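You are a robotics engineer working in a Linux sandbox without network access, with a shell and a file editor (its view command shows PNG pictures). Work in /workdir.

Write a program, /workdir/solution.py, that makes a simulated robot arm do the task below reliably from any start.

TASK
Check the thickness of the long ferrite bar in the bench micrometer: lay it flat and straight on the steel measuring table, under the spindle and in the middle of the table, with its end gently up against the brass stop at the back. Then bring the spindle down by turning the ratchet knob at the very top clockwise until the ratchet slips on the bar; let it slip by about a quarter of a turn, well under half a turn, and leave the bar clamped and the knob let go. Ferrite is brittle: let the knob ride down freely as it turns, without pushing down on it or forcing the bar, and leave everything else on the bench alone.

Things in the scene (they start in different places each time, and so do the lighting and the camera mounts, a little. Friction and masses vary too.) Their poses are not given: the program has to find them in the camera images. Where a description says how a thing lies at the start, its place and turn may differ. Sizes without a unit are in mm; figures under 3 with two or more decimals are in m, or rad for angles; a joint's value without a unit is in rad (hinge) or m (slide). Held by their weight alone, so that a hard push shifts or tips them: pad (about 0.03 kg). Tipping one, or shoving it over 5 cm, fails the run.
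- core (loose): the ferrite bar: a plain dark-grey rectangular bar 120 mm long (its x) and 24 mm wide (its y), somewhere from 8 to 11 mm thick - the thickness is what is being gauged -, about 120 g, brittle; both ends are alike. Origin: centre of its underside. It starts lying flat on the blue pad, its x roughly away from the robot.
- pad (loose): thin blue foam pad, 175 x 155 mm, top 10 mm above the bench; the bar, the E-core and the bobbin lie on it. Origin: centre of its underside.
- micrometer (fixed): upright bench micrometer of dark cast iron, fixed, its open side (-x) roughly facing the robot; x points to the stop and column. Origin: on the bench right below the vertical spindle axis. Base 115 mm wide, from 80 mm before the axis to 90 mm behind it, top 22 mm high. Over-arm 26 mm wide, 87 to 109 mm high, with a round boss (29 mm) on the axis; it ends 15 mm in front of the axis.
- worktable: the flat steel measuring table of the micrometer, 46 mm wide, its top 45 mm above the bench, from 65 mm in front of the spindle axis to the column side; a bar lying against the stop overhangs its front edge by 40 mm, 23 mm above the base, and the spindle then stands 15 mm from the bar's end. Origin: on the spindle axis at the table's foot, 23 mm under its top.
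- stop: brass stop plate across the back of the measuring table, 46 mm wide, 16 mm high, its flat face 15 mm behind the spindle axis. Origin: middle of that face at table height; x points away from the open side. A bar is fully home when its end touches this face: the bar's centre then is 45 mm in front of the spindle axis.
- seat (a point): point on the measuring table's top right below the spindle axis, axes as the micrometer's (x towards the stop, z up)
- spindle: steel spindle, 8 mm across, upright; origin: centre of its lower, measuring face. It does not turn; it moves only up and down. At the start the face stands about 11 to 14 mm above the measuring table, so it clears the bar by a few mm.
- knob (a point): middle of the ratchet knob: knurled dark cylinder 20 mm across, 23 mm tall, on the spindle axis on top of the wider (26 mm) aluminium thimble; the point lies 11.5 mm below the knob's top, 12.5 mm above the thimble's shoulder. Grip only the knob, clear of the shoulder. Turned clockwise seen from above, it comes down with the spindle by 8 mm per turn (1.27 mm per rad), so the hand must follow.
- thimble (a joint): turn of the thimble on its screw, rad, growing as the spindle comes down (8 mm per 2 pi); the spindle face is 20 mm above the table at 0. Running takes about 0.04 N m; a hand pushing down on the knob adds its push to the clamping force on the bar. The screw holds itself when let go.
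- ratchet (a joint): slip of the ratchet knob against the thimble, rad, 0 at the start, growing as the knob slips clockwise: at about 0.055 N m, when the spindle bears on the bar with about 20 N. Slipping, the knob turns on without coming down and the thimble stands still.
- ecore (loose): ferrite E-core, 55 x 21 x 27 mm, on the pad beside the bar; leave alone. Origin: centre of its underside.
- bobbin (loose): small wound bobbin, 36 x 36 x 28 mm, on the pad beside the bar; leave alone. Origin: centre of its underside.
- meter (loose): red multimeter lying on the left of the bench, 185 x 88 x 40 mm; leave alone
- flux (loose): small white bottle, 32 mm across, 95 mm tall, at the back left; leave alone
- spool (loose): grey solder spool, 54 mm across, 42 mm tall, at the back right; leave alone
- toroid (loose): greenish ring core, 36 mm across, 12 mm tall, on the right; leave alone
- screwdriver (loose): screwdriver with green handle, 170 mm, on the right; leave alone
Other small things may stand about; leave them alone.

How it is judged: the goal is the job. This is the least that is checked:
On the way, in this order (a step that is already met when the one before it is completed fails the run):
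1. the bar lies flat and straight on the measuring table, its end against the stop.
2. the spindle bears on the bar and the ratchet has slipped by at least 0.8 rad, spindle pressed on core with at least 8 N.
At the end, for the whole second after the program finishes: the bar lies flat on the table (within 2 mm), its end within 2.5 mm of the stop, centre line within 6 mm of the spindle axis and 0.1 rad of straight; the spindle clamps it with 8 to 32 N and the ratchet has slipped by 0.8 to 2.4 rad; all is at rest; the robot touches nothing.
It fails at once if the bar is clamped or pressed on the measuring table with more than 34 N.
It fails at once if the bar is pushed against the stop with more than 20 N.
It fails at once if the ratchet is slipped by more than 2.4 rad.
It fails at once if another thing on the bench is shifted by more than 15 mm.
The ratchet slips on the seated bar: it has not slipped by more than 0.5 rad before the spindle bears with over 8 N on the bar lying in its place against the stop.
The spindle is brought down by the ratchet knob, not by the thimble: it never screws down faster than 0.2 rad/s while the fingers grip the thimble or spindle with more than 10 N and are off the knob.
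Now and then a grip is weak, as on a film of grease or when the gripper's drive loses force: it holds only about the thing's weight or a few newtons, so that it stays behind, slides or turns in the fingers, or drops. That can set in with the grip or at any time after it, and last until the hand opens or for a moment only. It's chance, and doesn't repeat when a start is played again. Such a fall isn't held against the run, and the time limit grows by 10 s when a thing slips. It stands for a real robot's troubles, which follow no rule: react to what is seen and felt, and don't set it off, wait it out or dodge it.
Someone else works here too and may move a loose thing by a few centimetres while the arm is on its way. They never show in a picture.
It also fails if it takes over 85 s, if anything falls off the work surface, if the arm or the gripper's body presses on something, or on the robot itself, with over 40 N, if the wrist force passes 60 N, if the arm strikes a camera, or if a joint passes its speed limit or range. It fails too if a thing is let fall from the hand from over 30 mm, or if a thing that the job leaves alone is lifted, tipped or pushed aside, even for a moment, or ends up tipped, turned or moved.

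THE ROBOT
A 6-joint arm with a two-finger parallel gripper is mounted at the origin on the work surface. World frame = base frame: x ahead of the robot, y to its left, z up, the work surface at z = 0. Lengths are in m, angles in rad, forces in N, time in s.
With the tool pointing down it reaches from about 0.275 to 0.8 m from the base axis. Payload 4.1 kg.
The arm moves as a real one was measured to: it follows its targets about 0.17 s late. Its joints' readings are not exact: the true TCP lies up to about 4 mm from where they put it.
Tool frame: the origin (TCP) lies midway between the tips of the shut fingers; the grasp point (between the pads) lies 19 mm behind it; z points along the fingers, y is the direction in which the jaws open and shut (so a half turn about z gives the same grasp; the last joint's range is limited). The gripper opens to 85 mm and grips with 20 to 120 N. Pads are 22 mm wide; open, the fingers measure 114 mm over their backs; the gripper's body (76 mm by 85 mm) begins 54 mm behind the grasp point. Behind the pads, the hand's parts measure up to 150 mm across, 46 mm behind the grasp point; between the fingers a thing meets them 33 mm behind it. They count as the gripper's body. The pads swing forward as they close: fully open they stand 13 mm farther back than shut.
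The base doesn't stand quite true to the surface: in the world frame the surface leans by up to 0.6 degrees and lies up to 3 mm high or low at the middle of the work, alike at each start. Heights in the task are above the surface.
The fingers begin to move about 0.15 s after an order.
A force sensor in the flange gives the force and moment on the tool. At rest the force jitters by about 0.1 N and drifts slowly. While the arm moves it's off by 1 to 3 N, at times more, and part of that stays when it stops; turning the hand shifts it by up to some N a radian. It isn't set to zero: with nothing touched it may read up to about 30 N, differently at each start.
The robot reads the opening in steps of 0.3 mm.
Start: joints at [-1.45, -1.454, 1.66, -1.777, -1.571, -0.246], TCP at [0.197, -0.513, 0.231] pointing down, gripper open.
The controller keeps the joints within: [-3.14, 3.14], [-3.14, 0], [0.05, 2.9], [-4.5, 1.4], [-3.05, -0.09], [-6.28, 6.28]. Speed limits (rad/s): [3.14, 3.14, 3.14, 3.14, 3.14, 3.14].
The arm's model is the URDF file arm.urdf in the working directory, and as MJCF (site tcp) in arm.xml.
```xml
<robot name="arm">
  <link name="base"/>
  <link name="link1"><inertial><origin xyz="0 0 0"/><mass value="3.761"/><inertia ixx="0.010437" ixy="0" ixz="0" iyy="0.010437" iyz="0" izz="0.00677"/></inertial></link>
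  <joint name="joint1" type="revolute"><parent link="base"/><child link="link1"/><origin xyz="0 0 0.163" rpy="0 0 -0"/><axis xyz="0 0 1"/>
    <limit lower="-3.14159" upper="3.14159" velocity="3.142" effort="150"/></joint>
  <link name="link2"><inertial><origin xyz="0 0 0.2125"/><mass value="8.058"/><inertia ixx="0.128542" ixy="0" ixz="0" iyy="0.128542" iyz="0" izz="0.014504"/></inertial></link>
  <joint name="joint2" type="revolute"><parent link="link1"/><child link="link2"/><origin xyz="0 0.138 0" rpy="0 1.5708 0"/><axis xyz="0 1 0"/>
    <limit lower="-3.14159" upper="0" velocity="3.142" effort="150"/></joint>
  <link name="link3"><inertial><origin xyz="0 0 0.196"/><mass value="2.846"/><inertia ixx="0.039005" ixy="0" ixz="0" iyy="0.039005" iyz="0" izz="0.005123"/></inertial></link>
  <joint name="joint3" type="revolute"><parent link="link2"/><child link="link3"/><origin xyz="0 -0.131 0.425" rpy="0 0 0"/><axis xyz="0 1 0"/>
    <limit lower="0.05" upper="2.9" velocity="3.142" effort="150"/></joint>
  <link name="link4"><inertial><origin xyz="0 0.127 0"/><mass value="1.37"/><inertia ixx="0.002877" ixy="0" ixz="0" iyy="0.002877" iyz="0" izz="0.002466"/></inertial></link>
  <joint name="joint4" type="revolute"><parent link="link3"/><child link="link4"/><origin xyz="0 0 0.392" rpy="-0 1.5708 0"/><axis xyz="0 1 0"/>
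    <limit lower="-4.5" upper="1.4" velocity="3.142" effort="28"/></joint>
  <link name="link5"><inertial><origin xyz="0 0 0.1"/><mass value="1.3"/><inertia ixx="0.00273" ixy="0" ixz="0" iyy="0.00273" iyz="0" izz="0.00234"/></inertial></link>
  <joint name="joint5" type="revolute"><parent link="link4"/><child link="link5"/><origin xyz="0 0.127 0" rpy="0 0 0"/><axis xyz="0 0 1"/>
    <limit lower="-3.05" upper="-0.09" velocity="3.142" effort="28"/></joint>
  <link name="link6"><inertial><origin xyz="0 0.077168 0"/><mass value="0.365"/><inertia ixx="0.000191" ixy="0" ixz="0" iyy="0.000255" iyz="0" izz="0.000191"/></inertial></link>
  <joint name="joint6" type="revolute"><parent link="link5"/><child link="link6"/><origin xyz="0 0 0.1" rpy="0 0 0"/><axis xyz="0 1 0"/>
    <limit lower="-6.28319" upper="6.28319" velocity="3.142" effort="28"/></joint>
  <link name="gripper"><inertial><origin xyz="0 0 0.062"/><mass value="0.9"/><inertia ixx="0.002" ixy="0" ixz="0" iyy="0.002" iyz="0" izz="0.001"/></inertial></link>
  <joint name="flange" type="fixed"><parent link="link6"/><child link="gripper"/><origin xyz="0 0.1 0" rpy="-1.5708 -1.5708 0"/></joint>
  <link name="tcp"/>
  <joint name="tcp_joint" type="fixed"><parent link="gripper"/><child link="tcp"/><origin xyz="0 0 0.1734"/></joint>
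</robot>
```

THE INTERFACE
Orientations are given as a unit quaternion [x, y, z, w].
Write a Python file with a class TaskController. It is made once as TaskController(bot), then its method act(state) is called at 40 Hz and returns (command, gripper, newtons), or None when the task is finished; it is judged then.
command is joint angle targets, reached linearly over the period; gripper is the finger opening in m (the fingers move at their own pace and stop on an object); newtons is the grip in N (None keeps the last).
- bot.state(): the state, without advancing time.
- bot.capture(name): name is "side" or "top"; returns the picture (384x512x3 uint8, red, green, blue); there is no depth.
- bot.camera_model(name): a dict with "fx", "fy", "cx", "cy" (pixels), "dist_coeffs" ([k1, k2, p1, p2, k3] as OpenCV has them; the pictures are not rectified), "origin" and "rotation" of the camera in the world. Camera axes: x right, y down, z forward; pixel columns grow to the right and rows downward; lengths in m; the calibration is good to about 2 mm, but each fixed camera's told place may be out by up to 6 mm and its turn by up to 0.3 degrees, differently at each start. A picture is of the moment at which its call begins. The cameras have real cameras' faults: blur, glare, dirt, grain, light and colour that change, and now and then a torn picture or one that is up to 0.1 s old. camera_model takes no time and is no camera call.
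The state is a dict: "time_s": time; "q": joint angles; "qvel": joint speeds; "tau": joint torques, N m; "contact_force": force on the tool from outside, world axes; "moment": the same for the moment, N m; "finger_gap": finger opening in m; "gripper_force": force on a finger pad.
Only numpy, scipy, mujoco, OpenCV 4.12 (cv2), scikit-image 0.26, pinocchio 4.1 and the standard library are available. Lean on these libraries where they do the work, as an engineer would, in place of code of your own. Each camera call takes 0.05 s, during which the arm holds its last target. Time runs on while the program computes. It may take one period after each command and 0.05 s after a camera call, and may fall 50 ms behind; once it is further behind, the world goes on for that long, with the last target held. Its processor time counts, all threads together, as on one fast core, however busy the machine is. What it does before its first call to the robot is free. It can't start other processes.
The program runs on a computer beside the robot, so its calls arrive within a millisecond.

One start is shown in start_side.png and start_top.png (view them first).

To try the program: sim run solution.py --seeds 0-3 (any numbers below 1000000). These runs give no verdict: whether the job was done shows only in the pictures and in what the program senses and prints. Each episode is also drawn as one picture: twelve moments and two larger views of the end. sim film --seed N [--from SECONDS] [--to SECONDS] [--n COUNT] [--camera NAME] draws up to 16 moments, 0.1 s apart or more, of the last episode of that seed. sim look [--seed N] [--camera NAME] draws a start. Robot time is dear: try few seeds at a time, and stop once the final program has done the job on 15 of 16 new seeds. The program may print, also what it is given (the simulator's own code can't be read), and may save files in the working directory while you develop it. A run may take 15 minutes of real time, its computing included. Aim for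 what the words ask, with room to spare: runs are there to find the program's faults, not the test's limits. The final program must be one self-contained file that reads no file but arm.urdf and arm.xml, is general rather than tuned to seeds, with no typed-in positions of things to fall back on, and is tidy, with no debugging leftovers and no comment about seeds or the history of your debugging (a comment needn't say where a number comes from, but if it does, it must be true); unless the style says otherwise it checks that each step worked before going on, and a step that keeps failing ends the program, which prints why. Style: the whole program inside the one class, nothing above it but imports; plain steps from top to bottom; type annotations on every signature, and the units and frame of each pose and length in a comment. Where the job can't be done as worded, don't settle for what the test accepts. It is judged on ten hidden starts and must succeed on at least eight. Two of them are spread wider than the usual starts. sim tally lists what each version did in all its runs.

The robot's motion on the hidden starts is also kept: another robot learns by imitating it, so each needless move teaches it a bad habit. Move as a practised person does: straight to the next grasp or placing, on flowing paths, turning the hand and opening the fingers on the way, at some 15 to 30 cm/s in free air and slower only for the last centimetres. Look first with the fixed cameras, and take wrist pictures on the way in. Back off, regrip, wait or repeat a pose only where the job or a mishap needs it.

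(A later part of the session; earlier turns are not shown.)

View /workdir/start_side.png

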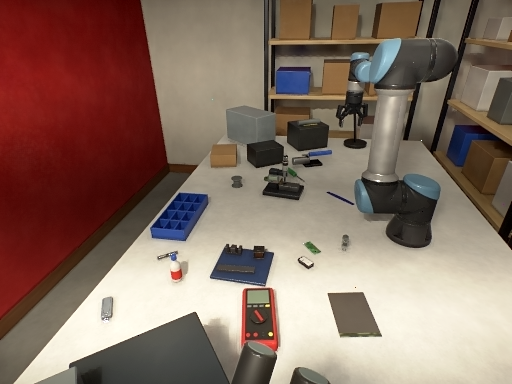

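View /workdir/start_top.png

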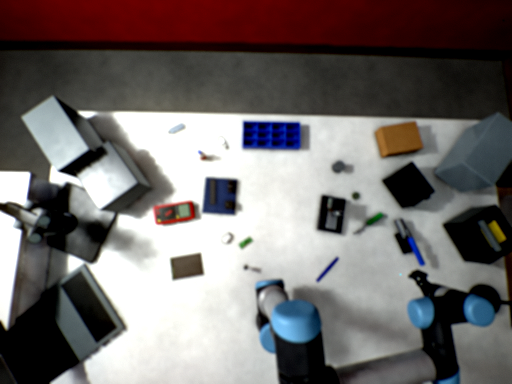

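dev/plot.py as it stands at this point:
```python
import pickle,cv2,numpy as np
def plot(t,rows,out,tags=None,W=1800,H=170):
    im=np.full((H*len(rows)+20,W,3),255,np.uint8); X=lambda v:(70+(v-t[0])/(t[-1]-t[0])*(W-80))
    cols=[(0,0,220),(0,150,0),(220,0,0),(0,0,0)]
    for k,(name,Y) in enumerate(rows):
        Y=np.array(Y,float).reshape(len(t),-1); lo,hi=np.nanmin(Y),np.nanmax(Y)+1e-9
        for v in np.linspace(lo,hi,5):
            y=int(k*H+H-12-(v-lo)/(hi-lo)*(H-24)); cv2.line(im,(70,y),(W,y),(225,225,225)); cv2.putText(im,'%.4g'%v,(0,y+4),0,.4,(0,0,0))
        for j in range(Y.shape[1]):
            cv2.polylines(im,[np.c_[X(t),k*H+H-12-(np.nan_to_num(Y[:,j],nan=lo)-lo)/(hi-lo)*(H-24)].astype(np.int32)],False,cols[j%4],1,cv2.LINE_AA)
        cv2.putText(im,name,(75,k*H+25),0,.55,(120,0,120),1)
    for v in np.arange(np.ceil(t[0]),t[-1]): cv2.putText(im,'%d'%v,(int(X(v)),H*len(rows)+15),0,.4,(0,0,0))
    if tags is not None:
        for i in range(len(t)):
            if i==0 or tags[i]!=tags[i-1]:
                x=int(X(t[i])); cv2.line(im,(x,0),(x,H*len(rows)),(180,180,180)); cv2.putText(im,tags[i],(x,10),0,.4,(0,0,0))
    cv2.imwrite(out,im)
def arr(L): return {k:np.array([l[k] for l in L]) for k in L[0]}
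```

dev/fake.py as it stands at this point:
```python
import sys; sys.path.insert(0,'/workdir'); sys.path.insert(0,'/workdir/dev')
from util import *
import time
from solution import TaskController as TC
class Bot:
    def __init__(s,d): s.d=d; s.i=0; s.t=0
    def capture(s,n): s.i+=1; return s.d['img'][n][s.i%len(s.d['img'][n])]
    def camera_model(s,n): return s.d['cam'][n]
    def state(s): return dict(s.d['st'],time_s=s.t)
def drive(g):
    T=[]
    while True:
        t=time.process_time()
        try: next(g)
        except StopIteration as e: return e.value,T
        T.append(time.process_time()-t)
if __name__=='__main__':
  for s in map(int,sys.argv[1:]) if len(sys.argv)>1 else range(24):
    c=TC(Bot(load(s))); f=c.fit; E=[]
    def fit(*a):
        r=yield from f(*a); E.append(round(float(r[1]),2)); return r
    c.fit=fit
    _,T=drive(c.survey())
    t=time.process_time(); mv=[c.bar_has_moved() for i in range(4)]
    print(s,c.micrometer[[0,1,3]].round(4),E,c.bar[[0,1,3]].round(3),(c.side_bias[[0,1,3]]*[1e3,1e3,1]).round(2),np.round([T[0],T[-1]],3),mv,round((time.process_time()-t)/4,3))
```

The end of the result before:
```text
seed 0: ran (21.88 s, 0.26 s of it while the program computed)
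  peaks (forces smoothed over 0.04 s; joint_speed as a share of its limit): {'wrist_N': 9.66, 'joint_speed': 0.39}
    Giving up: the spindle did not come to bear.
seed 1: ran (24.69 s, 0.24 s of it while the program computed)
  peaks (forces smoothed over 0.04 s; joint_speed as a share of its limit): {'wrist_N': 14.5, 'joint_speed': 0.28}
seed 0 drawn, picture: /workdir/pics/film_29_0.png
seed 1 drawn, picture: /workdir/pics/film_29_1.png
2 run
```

```bash
cd /workdir; cat > dev/show.py <<'E'
import sys; sys.path.insert(0,'/workdir/dev')
from plot import *
np.set_printoptions(suppress=True,linewidth=200,precision=4)
s=sys.argv[1]; D=pickle.load(open(f'/workdir/data/run{s}.pkl','rb')); A=arr(D['log']); t=A['time_s']
if len(sys.argv)>2:
    a,b=float(sys.argv[2]),float(sys.argv[3]); k=(t>a)&(t<b); F=A['contact_force'][k]; M=A['moment'][k]; P=A['p'][k]
    sp=np.linalg.norm(np.gradient(P[:,:3],t[k],axis=0),axis=1)
    plot(t[k],[('Fxy',(F-F[0])[:,:2]),('Fz',(F-F[0])[:,2]),('Mxy/L',(M-M[0])[:,:2]/.273),('Mz',M[:,2]),('gap',np.c_[A['finger_gap'],A['cg']][k]),('gf',A['gripper_force'][k]),('p',(P-P[0])[:,:3]*1e3),('speed',sp)],sys.argv[4] if len(sys.argv)>4 else '/tmp/a.png',A['tag'][k],H=150)
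else:
    for tag,tt,v in D['ev']: print(tag.ljust(20),round(tt,2),v['hand'],v['micrometer'][:4],v['in_hand'],v['shift'])
E
python dev/show.py 0; python dev/show.py 1; python dev/show.py 0 14.5 30 /tmp/a.png; python dev/show.py 1 15 30 /tmp/b.png;  python dev/show.py 1 0 16 /tmp/c.png
```

View /tmp/a.png

View /tmp/b.png

View /tmp/c.png

```text
measure_micrometer   0.0 [ 0.1972 -0.5134  0.2313 -1.204  -0.    ] [0. 0. 0. 0.] [0. 0. 0.] 0
pick_bar             0.88 [ 0.1972 -0.5134  0.2313 -1.2039 -0.0001] [ 0.54    0.249   0.     -0.2734] [0. 0. 0.] 0
close_on_bar         4.91 [ 0.4998 -0.0389  0.0075  0.383   0.26  ] [ 0.54    0.249   0.     -0.2734] [0. 0. 0.] 0
lay_bar              5.23 [ 0.4999 -0.039   0.0108  0.3832  0.2604] [ 0.54    0.249  -0.003  -0.2734] [ 0.004  0.    -0.004] 0
measure_held_bar     7.38 [ 0.4043  0.2809  0.066  -0.2721  0.2596] [ 0.54    0.249  -0.003  -0.2734] [ 0.004  0.    -0.004] 0
lay_bar              8.13 [ 0.4258  0.281   0.0638 -0.2733  0.2597] [ 0.543   0.2467 -0.003  -0.2734] [ 0.0043  0.     -0.0076] [-0.0023 -0.0007  0.0005]
push_bar_home        9.66 [ 0.4657  0.2683  0.0475 -0.2734  0.26  ] [ 0.5436  0.244  -0.0052 -0.2734] [ 0.0043  0.     -0.0076] [-0.0023 -0.0007  0.0005]
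let_go               12.13 [ 0.4973  0.257   0.0478 -0.2733  0.2595] [ 0.5448  0.2437 -0.0052 -0.2734] [ 0.0043  0.     -0.0076] [-0.0023 -0.0007  0.0005]
grip_knob            12.41 [ 0.4972  0.257   0.0478 -0.2733  0.2596] [ 0.5448  0.2437 -0.0052 -0.2734] [ 0.0043  0.     -0.0076] [-0.0023 -0.0007  0.0005]
close_on_knob        13.88 [ 0.5438  0.2439  0.1569 -0.2736  0.0013] [ 0.5448  0.2437 -0.0052 -0.2734] [ 0.0043  0.     -0.0076] [-0.0023 -0.0007  0.0005]
clamp_bar            15.53 [ 0.5441  0.2414  0.1572 -0.2734  0.0003] [ 0.5441  0.2414 -0.0052 -0.2734] [ 0.0043  0.     -0.0076] [-0.0023 -0.0007  0.0005]
end                  20.58 [ 0.5402  0.2435  0.1527 -4.0874 -0.0001] [ 0.5441  0.2414 -0.0052 -0.2734] [ 0.0043  0.     -0.0076] [-0.0023 -0.0007  0.0005]
measure_micrometer   0.0 [ 0.1973 -0.5134  0.2313 -1.204  -0.    ] [0. 0. 0. 0.] [0. 0. 0.] 0
pick_bar             0.87 [ 0.1973 -0.5134  0.2313 -1.204  -0.    ] [ 0.6133 -0.097   0.      0.2899] [0. 0. 0.] 0
close_on_bar         5.89 [ 0.6559  0.1478  0.0066 -0.1     0.26  ] [ 0.6133 -0.097   0.      0.2899] [0. 0. 0.] 0
lay_bar              6.22 [ 0.6561  0.1478  0.01   -0.1001  0.2607] [ 0.6133 -0.097  -0.0039  0.2899] [ 0.004  0.    -0.004] 0
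measure_held_bar     8.34 [ 0.4786 -0.1322  0.0652  0.2888  0.2597] [ 0.6133 -0.097  -0.0039  0.2899] [ 0.004  0.    -0.004] 0
lay_bar              9.09 [ 0.4996 -0.1309  0.063   0.2898  0.2597] [ 0.6129 -0.093  -0.0039  0.2899] [ 0.0085  0.     -0.0068] [ 0.0001 -0.0027  0.0046]
push_bar_home        10.79 [ 0.532  -0.1172  0.0436  0.2899  0.2602] [ 0.6146 -0.1006 -0.0082  0.2899] [ 0.0085  0.     -0.0068] [ 0.0001 -0.0027  0.0046]
let_go               13.04 [ 0.5637 -0.1162  0.0447  0.2901  0.261 ] [ 0.6148 -0.1005 -0.0082  0.2899] [ 0.0085  0.     -0.0068] [ 0.0001 -0.0027  0.0046]
grip_knob            13.32 [ 0.5635 -0.1162  0.0447  0.2901  0.2609] [ 0.6148 -0.1005 -0.0082  0.2899] [ 0.0085  0.     -0.0068] [ 0.0001 -0.0027  0.0046]
close_on_knob        14.82 [ 0.6141 -0.1007  0.1538  0.2901  0.001 ] [ 0.6148 -0.1005 -0.0082  0.2899] [ 0.0085  0.     -0.0068] [ 0.0001 -0.0027  0.0046]
clamp_bar            16.42 [ 0.6156 -0.1033  0.1543  0.2898  0.0003] [ 0.6157 -0.1033 -0.0082  0.2899] [ 0.0085  0.     -0.0068] [ 0.0001 -0.0027  0.0046]
let_go               22.42 [ 0.6154 -0.1035  0.151  -4.1666 -0.    ] [ 0.6157 -0.1033 -0.0082  0.2899] [ 0.0085  0.     -0.0068] [ 0.0001 -0.0027  0.0046]
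withdraw             22.69 [ 0.6154 -0.1035  0.151  -4.173   0.    ] [ 0.6157 -0.1033 -0.0082  0.2899] [ 0.0085  0.     -0.0068] [ 0.0001 -0.0027  0.0046]
end                  23.39 [ 0.6155 -0.1035  0.1943 -4.1732 -0.0004] [ 0.6157 -0.1033 -0.0082  0.2899] [ 0.0085  0.     -0.0068] [ 0.0001 -0.0027  0.0046]
```

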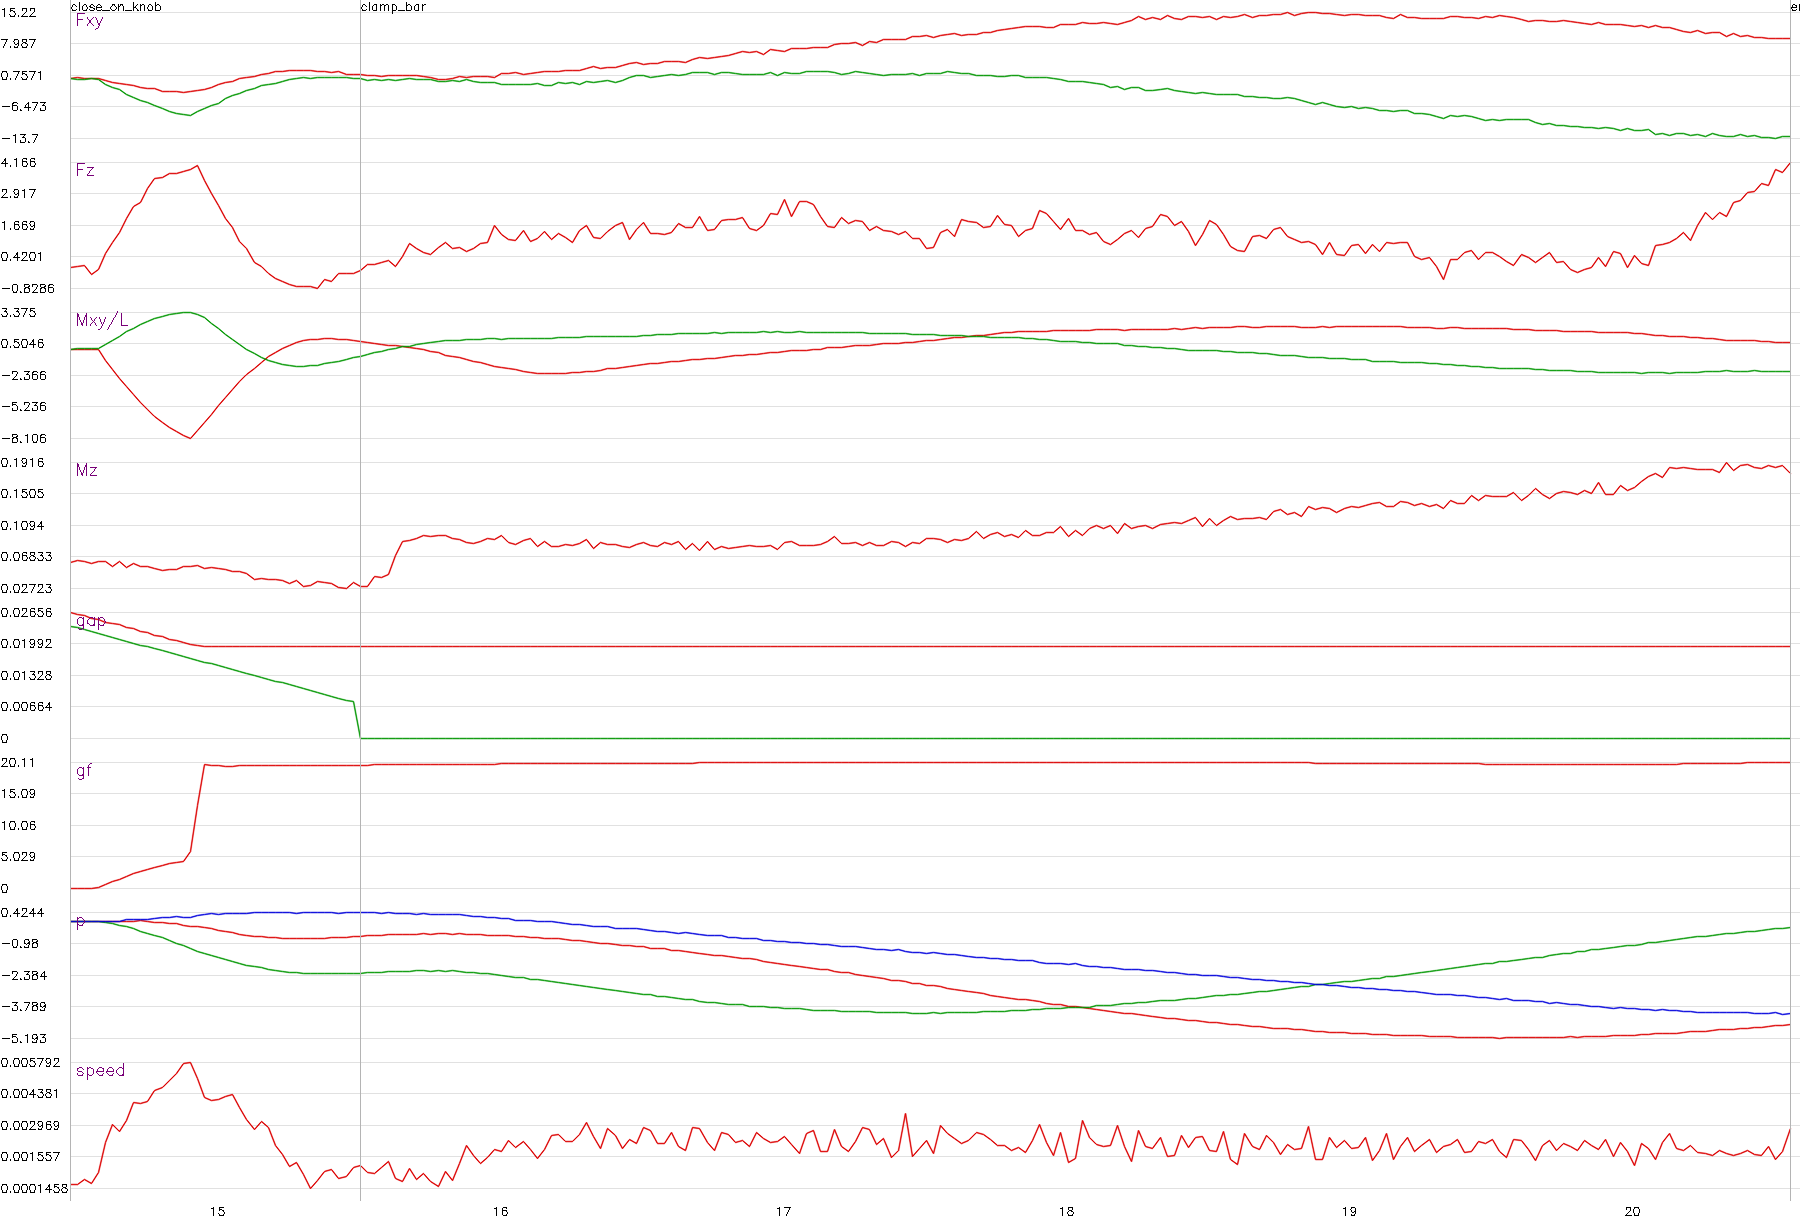

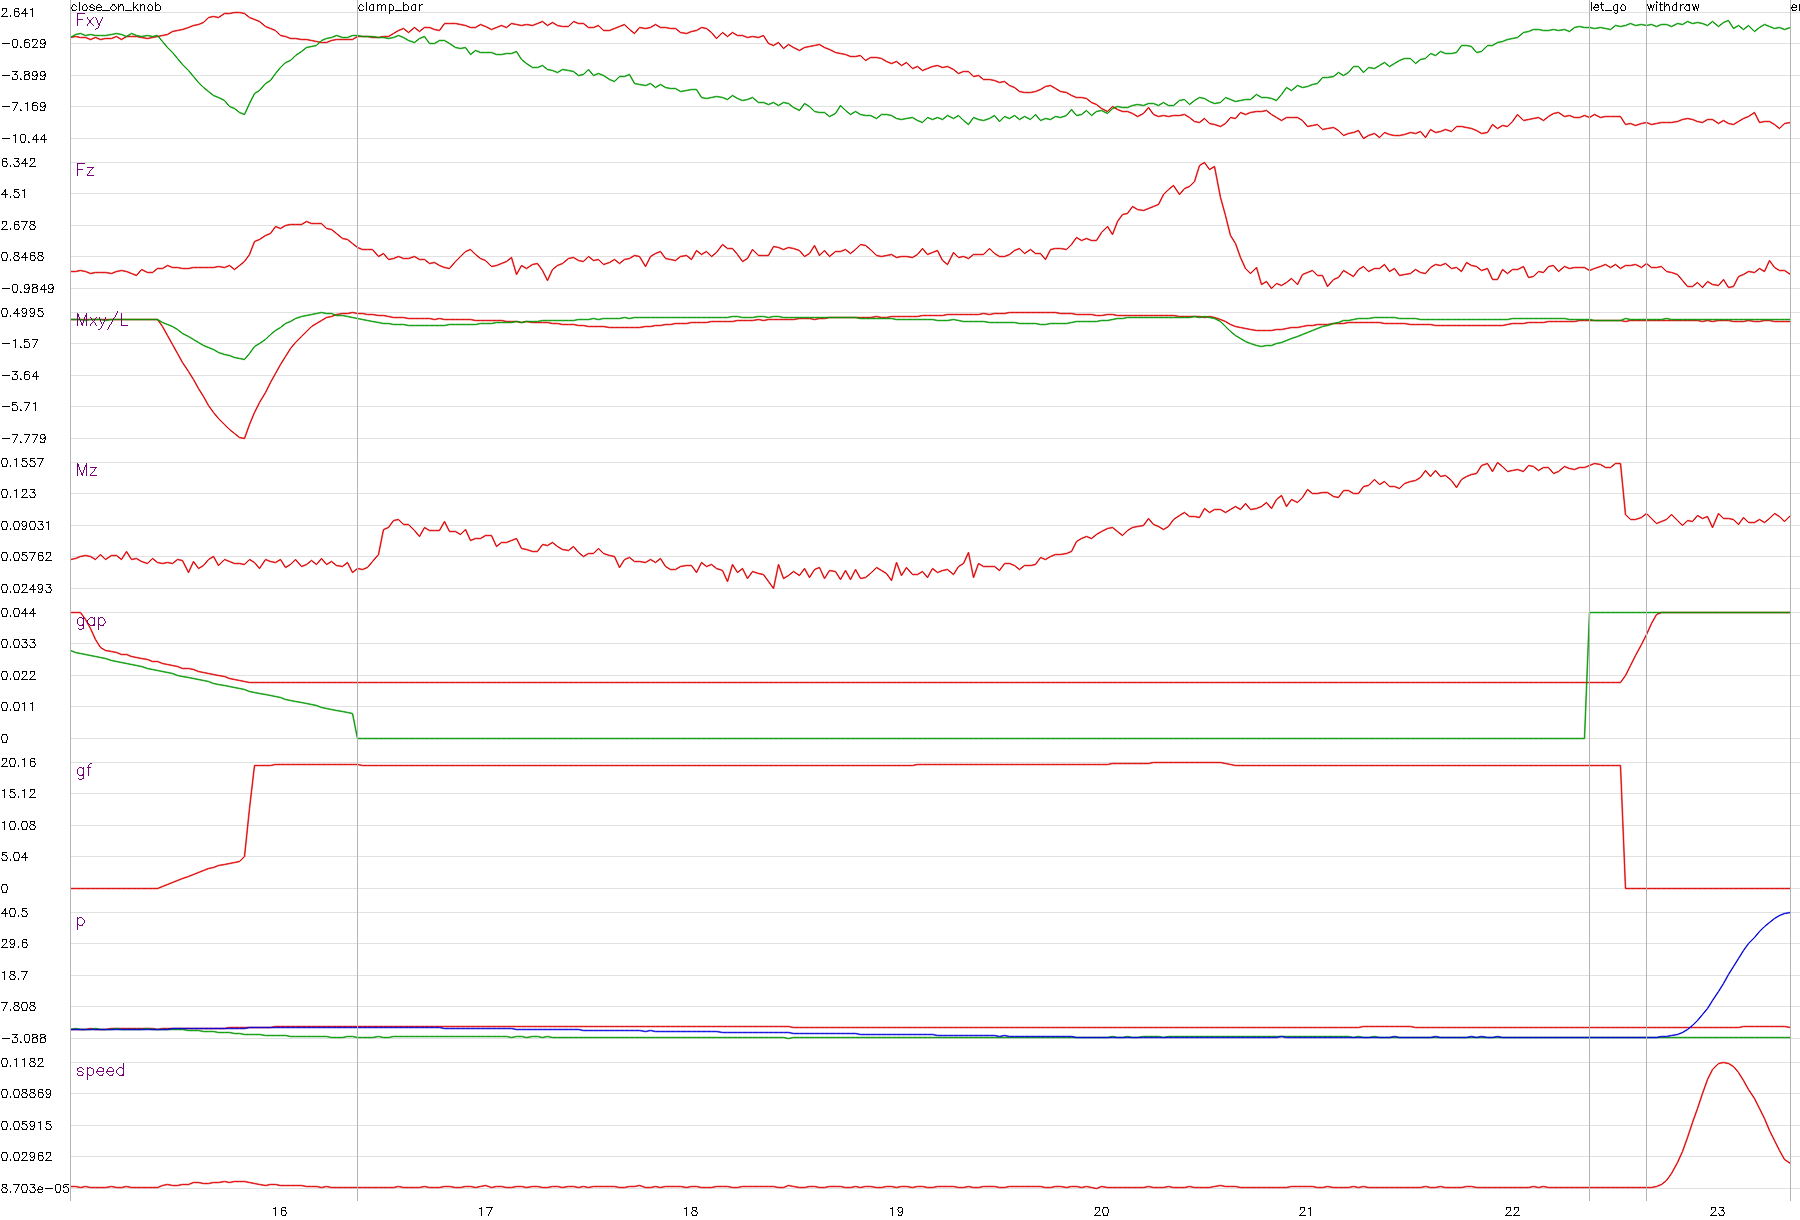

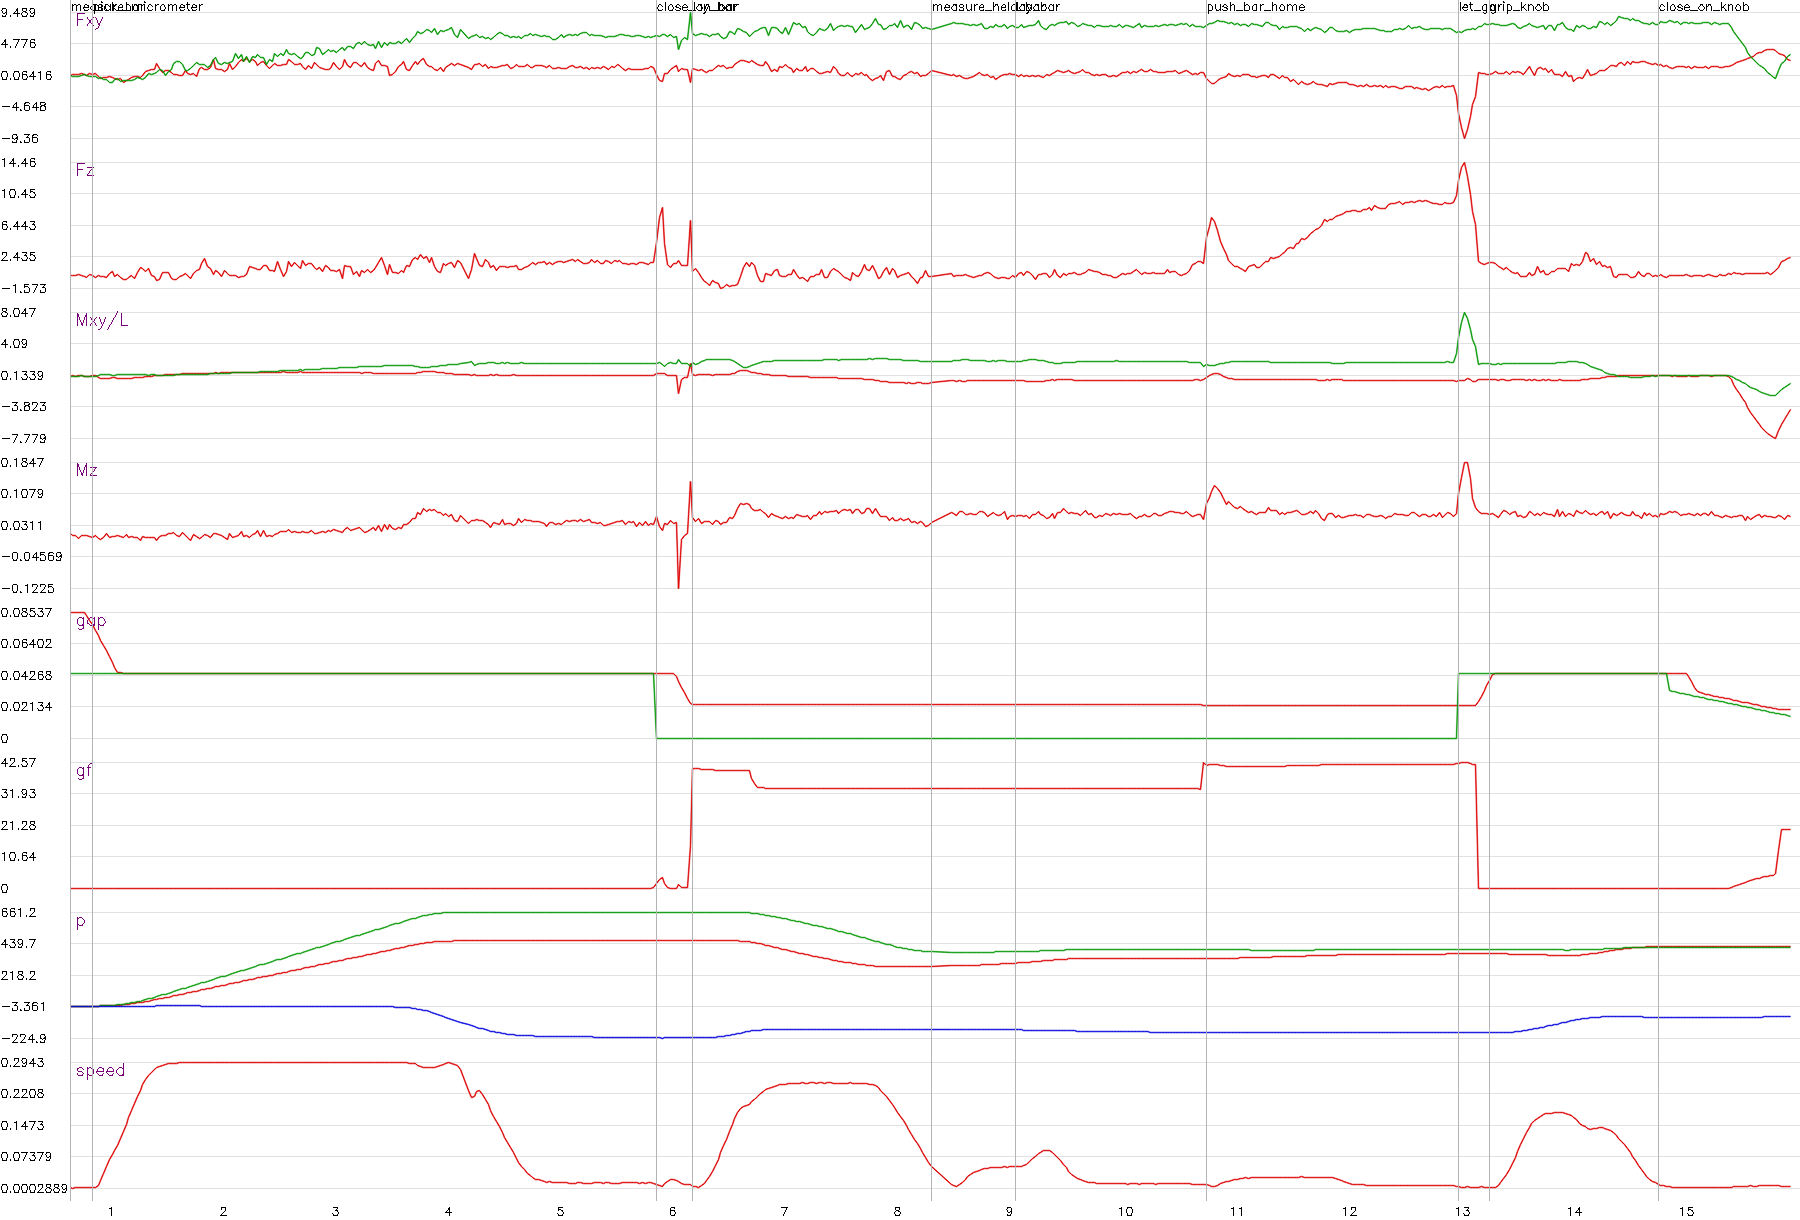

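```bash
cd /workdir; cat > dev/held.py <<'E'
from fake import *
np.set_printoptions(suppress=True,linewidth=200,precision=2)
def replay(s,draw=True):
    D=pickle.load(open(f'/workdir/data/run{s}.pkl','rb')); P=D['pics']
    d=dict(cam=D['cam'],st=P[0][1],img={n:[p[2] for p in P[:8] if p[0]==n] for n in('side','top')})
    c=TC(Bot(d)); drive(c.survey())
    ev=[e for e in D['ev'] if e[0]=='measure_held_bar'][-1]; c.in_hand=ev[2]['in_hand'].copy(); c.micrometer[2]=ev[2]['micrometer'][2]
    views=[(p[1],p[2]) for p in P if 0<=p[1]['time_s']-ev[1]<.2][:3]
    f=c.fit; T=[]; R=[]
    def fit(pic,back,outline,*a):
        r=yield from f(pic,back,outline,*a); R.append(np.r_[r[0]*1e3,r[1]])
        Q=outline(r[0]); lo=np.floor(Q[2].reshape(-1,2).mean(0)).astype(int)-[28,32]; Z=10
        cr=pic[lo[1]:lo[1]+46,lo[0]:lo[0]+56]; cr=cv2.cvtColor((255*(cr/cr.max())**.6).astype(np.uint8),cv2.COLOR_GRAY2BGR); cr=cv2.resize(cr,None,fx=Z,fy=Z,interpolation=cv2.INTER_CUBIC); raw=cr.copy()
        for q in Q.reshape(-1,4,2): cv2.polylines(cr,[np.int32(((q-lo+.5)*Z-.5)*16)],True,(0,0,255),1,cv2.LINE_AA,4)
        cv2.putText(cr,str(s),(5,20),0,.7,(255,0,0),2); T.append((raw,cr)); return r
    c.fit=fit
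    try: drive(c.measure_held_bar(views))
    except c.Mishap as e: print(e)
    return D,c,R,T
if __name__=='__main__':
    I=[]
    for s in sys.argv[1:]:
        D,c,R,T=replay(s); print(s); print(np.array(R)); I.append(np.hstack([T[0][0],T[0][1],T[2][1]]))
    cv2.imwrite('/tmp/a.png',np.vstack(I))
E
python dev/held.py 0 1; python - <<'E'
import sys; sys.path.insert(0,'dev')
from plot import *
np.set_printoptions(suppress=True,linewidth=200,precision=3)
for s in (0,1):
    A=arr(pickle.load(open(f'data/run{s}.pkl','rb'))['log']); t=A['time_s']; k=A['tag']=='clamp_bar'; P=A['p'][k]; th=P[0,3]-P[:,3]
    plot(th,[('z+lead',(P[:,2]-P[0,2]+th*.001273)*1e3),('Fz',A['contact_force'][k,2]),('Mz',A['moment'][k,2]),('tau6',A['tau'][k,5].clip(0,.12))],f'/tmp/k{s}.png',H=130)
    k=np.nonzero((A['tag']=='close_on_bar')|(A['tag']=='lay_bar'))[0][:42:2]
    for i in k: print(round(t[i],2),A['p'][i,2]*1e3//.01/100,A['contact_force'][i].round(1),A['moment'][i],round(A['finger_gap'][i]*1e3,1),round(A['gripper_force'][i],1))
cv2.imwrite('/tmp/b.png',np.vstack([cv2.imread(f'/tmp/k{s}.png') for s in(0,1)]))
E
```

View /tmp/a.png

View /tmp/b.png

```text
0
[[  2.61  -1.03   0.44   4.24  -3.05 -28.54   0.95]
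 [  2.41  -0.53   0.28   3.63  -2.99 -24.17   0.94]
 [  1.84  -0.11  -0.33   2.95  -3.03 -24.9    0.94]]
1
[[  0.35  -5.75   4.51   3.18  -3.05 -18.37   0.93]
 [  0.19  -5.34   4.23   2.83  -3.08 -14.91   0.93]
 [  0.56  -5.34   4.65   2.85  -3.14 -14.59   0.94]]
4.91 7.47 [-7.3 -2.3 -8.7] [-0.298  0.696  0.086] 43.9 0.6
4.96 7.08 [-9.2 -1.8 -2.4] [0.081 0.81  0.192] 43.9 3.9
5.01 7.68 [ -7.3  -2.3 -10. ] [-0.358  0.711  0.089] 43.9 0.0
5.06 8.72 [-7.2 -2.4 -9.7] [-0.36   0.692  0.083] 43.9 0.0
5.11 9.62 [-7.7 -2.4 -9.6] [-0.356  0.698  0.084] 38.2 0.0
5.16 10.18 [-7.9 -2.5 -9.9] [-0.364  0.701  0.081] 30.6 0.0
5.21 10.54 [-10.3  -2.2  -3. ] [-0.003  0.839  0.198] 23.3 14.1
5.26 10.78 [ -7.6  -2.5 -10.4] [-0.38   0.779  0.086] 22.5 39.6
5.31 10.87 [ -7.3  -2.4 -11.4] [-0.398  0.799  0.083] 22.5 39.6
5.36 11.4 [ -7.4  -2.2 -11.1] [-0.387  0.808  0.085] 22.5 39.6
5.41 12.84 [ -7.5  -2.  -11.9] [-0.4    0.812  0.079] 22.5 39.6
5.46 15.56 [ -7.7  -2.5 -11.9] [-0.408  0.818  0.089] 22.5 39.6
5.51 19.69 [ -7.5  -2.7 -12. ] [-0.41   0.824  0.088] 22.5 39.6
5.56 25.43 [ -7.3  -2.2 -11.5] [-0.406  0.824  0.081] 22.5 39.5
5.61 32.85 [ -6.9  -2.3 -11.8] [-0.459  0.771  0.056] 22.5 39.5
5.66 41.57 [ -5.7  -3.3 -10.9] [-0.554  0.634  0.022] 22.5 39.6
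5.71 50.12 [-5.6 -4.2 -9.5] [-0.545  0.61   0.018] 22.5 39.6
5.76 56.99 [-6.4 -3.5 -9.9] [-0.481  0.654  0.036] 22.5 39.6
5.81 61.83 [-6.3 -2.4 -9.9] [-0.415  0.72   0.048] 22.5 39.6
5.86 64.97 [ -6.6  -2.6 -10.1] [-0.375  0.742  0.051] 22.5 39.6
5.91 66.98 [ -6.5  -2.1 -10.2] [-0.332  0.79   0.061] 22.5 39.6
5.89 6.61 [0.5 1.5 2.3] [0.086 0.44  0.051] 43.9 1.6
5.94 6.42 [-0.4  1.6  6.7] [0.088 0.412 0.018] 43.9 3.7
5.99 6.96 [ 0.8  1.3 -0.5] [0.037 0.425 0.032] 43.9 0.0
6.04 7.9 [ 1.7  1.2 -0.4] [0.033 0.438 0.035] 43.9 0.0
6.09 8.78 [ 1.1 -0.6  0. ] [-0.592  0.575 -0.122] 38.2 1.1
6.14 9.37 [ 1.4  1.2 -0.6] [-0.045  0.427  0.005] 30.6 0.1
6.19 9.76 [-0.7  5.   5.1] [0.448 0.344 0.138] 23.3 14.4
6.24 9.95 [ 1.4  1.6 -1. ] [0.028 0.405 0.038] 22.5 40.3
6.29 10.02 [ 1.3  1.8 -2.2] [0.053 0.516 0.034] 22.5 40.2
6.34 10.5 [ 1.   1.7 -2.8] [0.053 0.56  0.038] 22.5 40.1
6.39 11.9 [ 1.2  1.6 -2.6] [0.04  0.561 0.033] 22.5 39.9
6.44 14.55 [ 1.9  1.8 -3. ] [0.05  0.573 0.041] 22.5 39.8
6.49 18.69 [ 2.   1.  -3.4] [0.057 0.566 0.037] 22.5 39.8
6.54 24.41 [ 1.7  2.1 -3.3] [0.063 0.571 0.048] 22.5 39.8
6.59 31.81 [ 2.1  1.7 -3.2] [0.111 0.491 0.054] 22.5 39.8
6.64 40.53 [ 2.7  2.4 -2.1] [0.188 0.354 0.084] 22.5 39.8
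6.69 49.01 [ 2.5  2.  -0.3] [0.189 0.31  0.083] 22.5 39.8
6.74 55.83 [ 2.7  1.7 -0.3] [0.144 0.358 0.071] 22.5 36.9
6.79 60.63 [ 2.1  2.3 -1.9] [0.112 0.423 0.066] 22.5 34.1
6.84 63.8 [ 2.   2.7 -2.7] [0.076 0.486 0.061] 22.8 33.8
6.89 65.86 [ 1.9  1.5 -1.8] [0.051 0.511 0.048] 22.8 33.8
```

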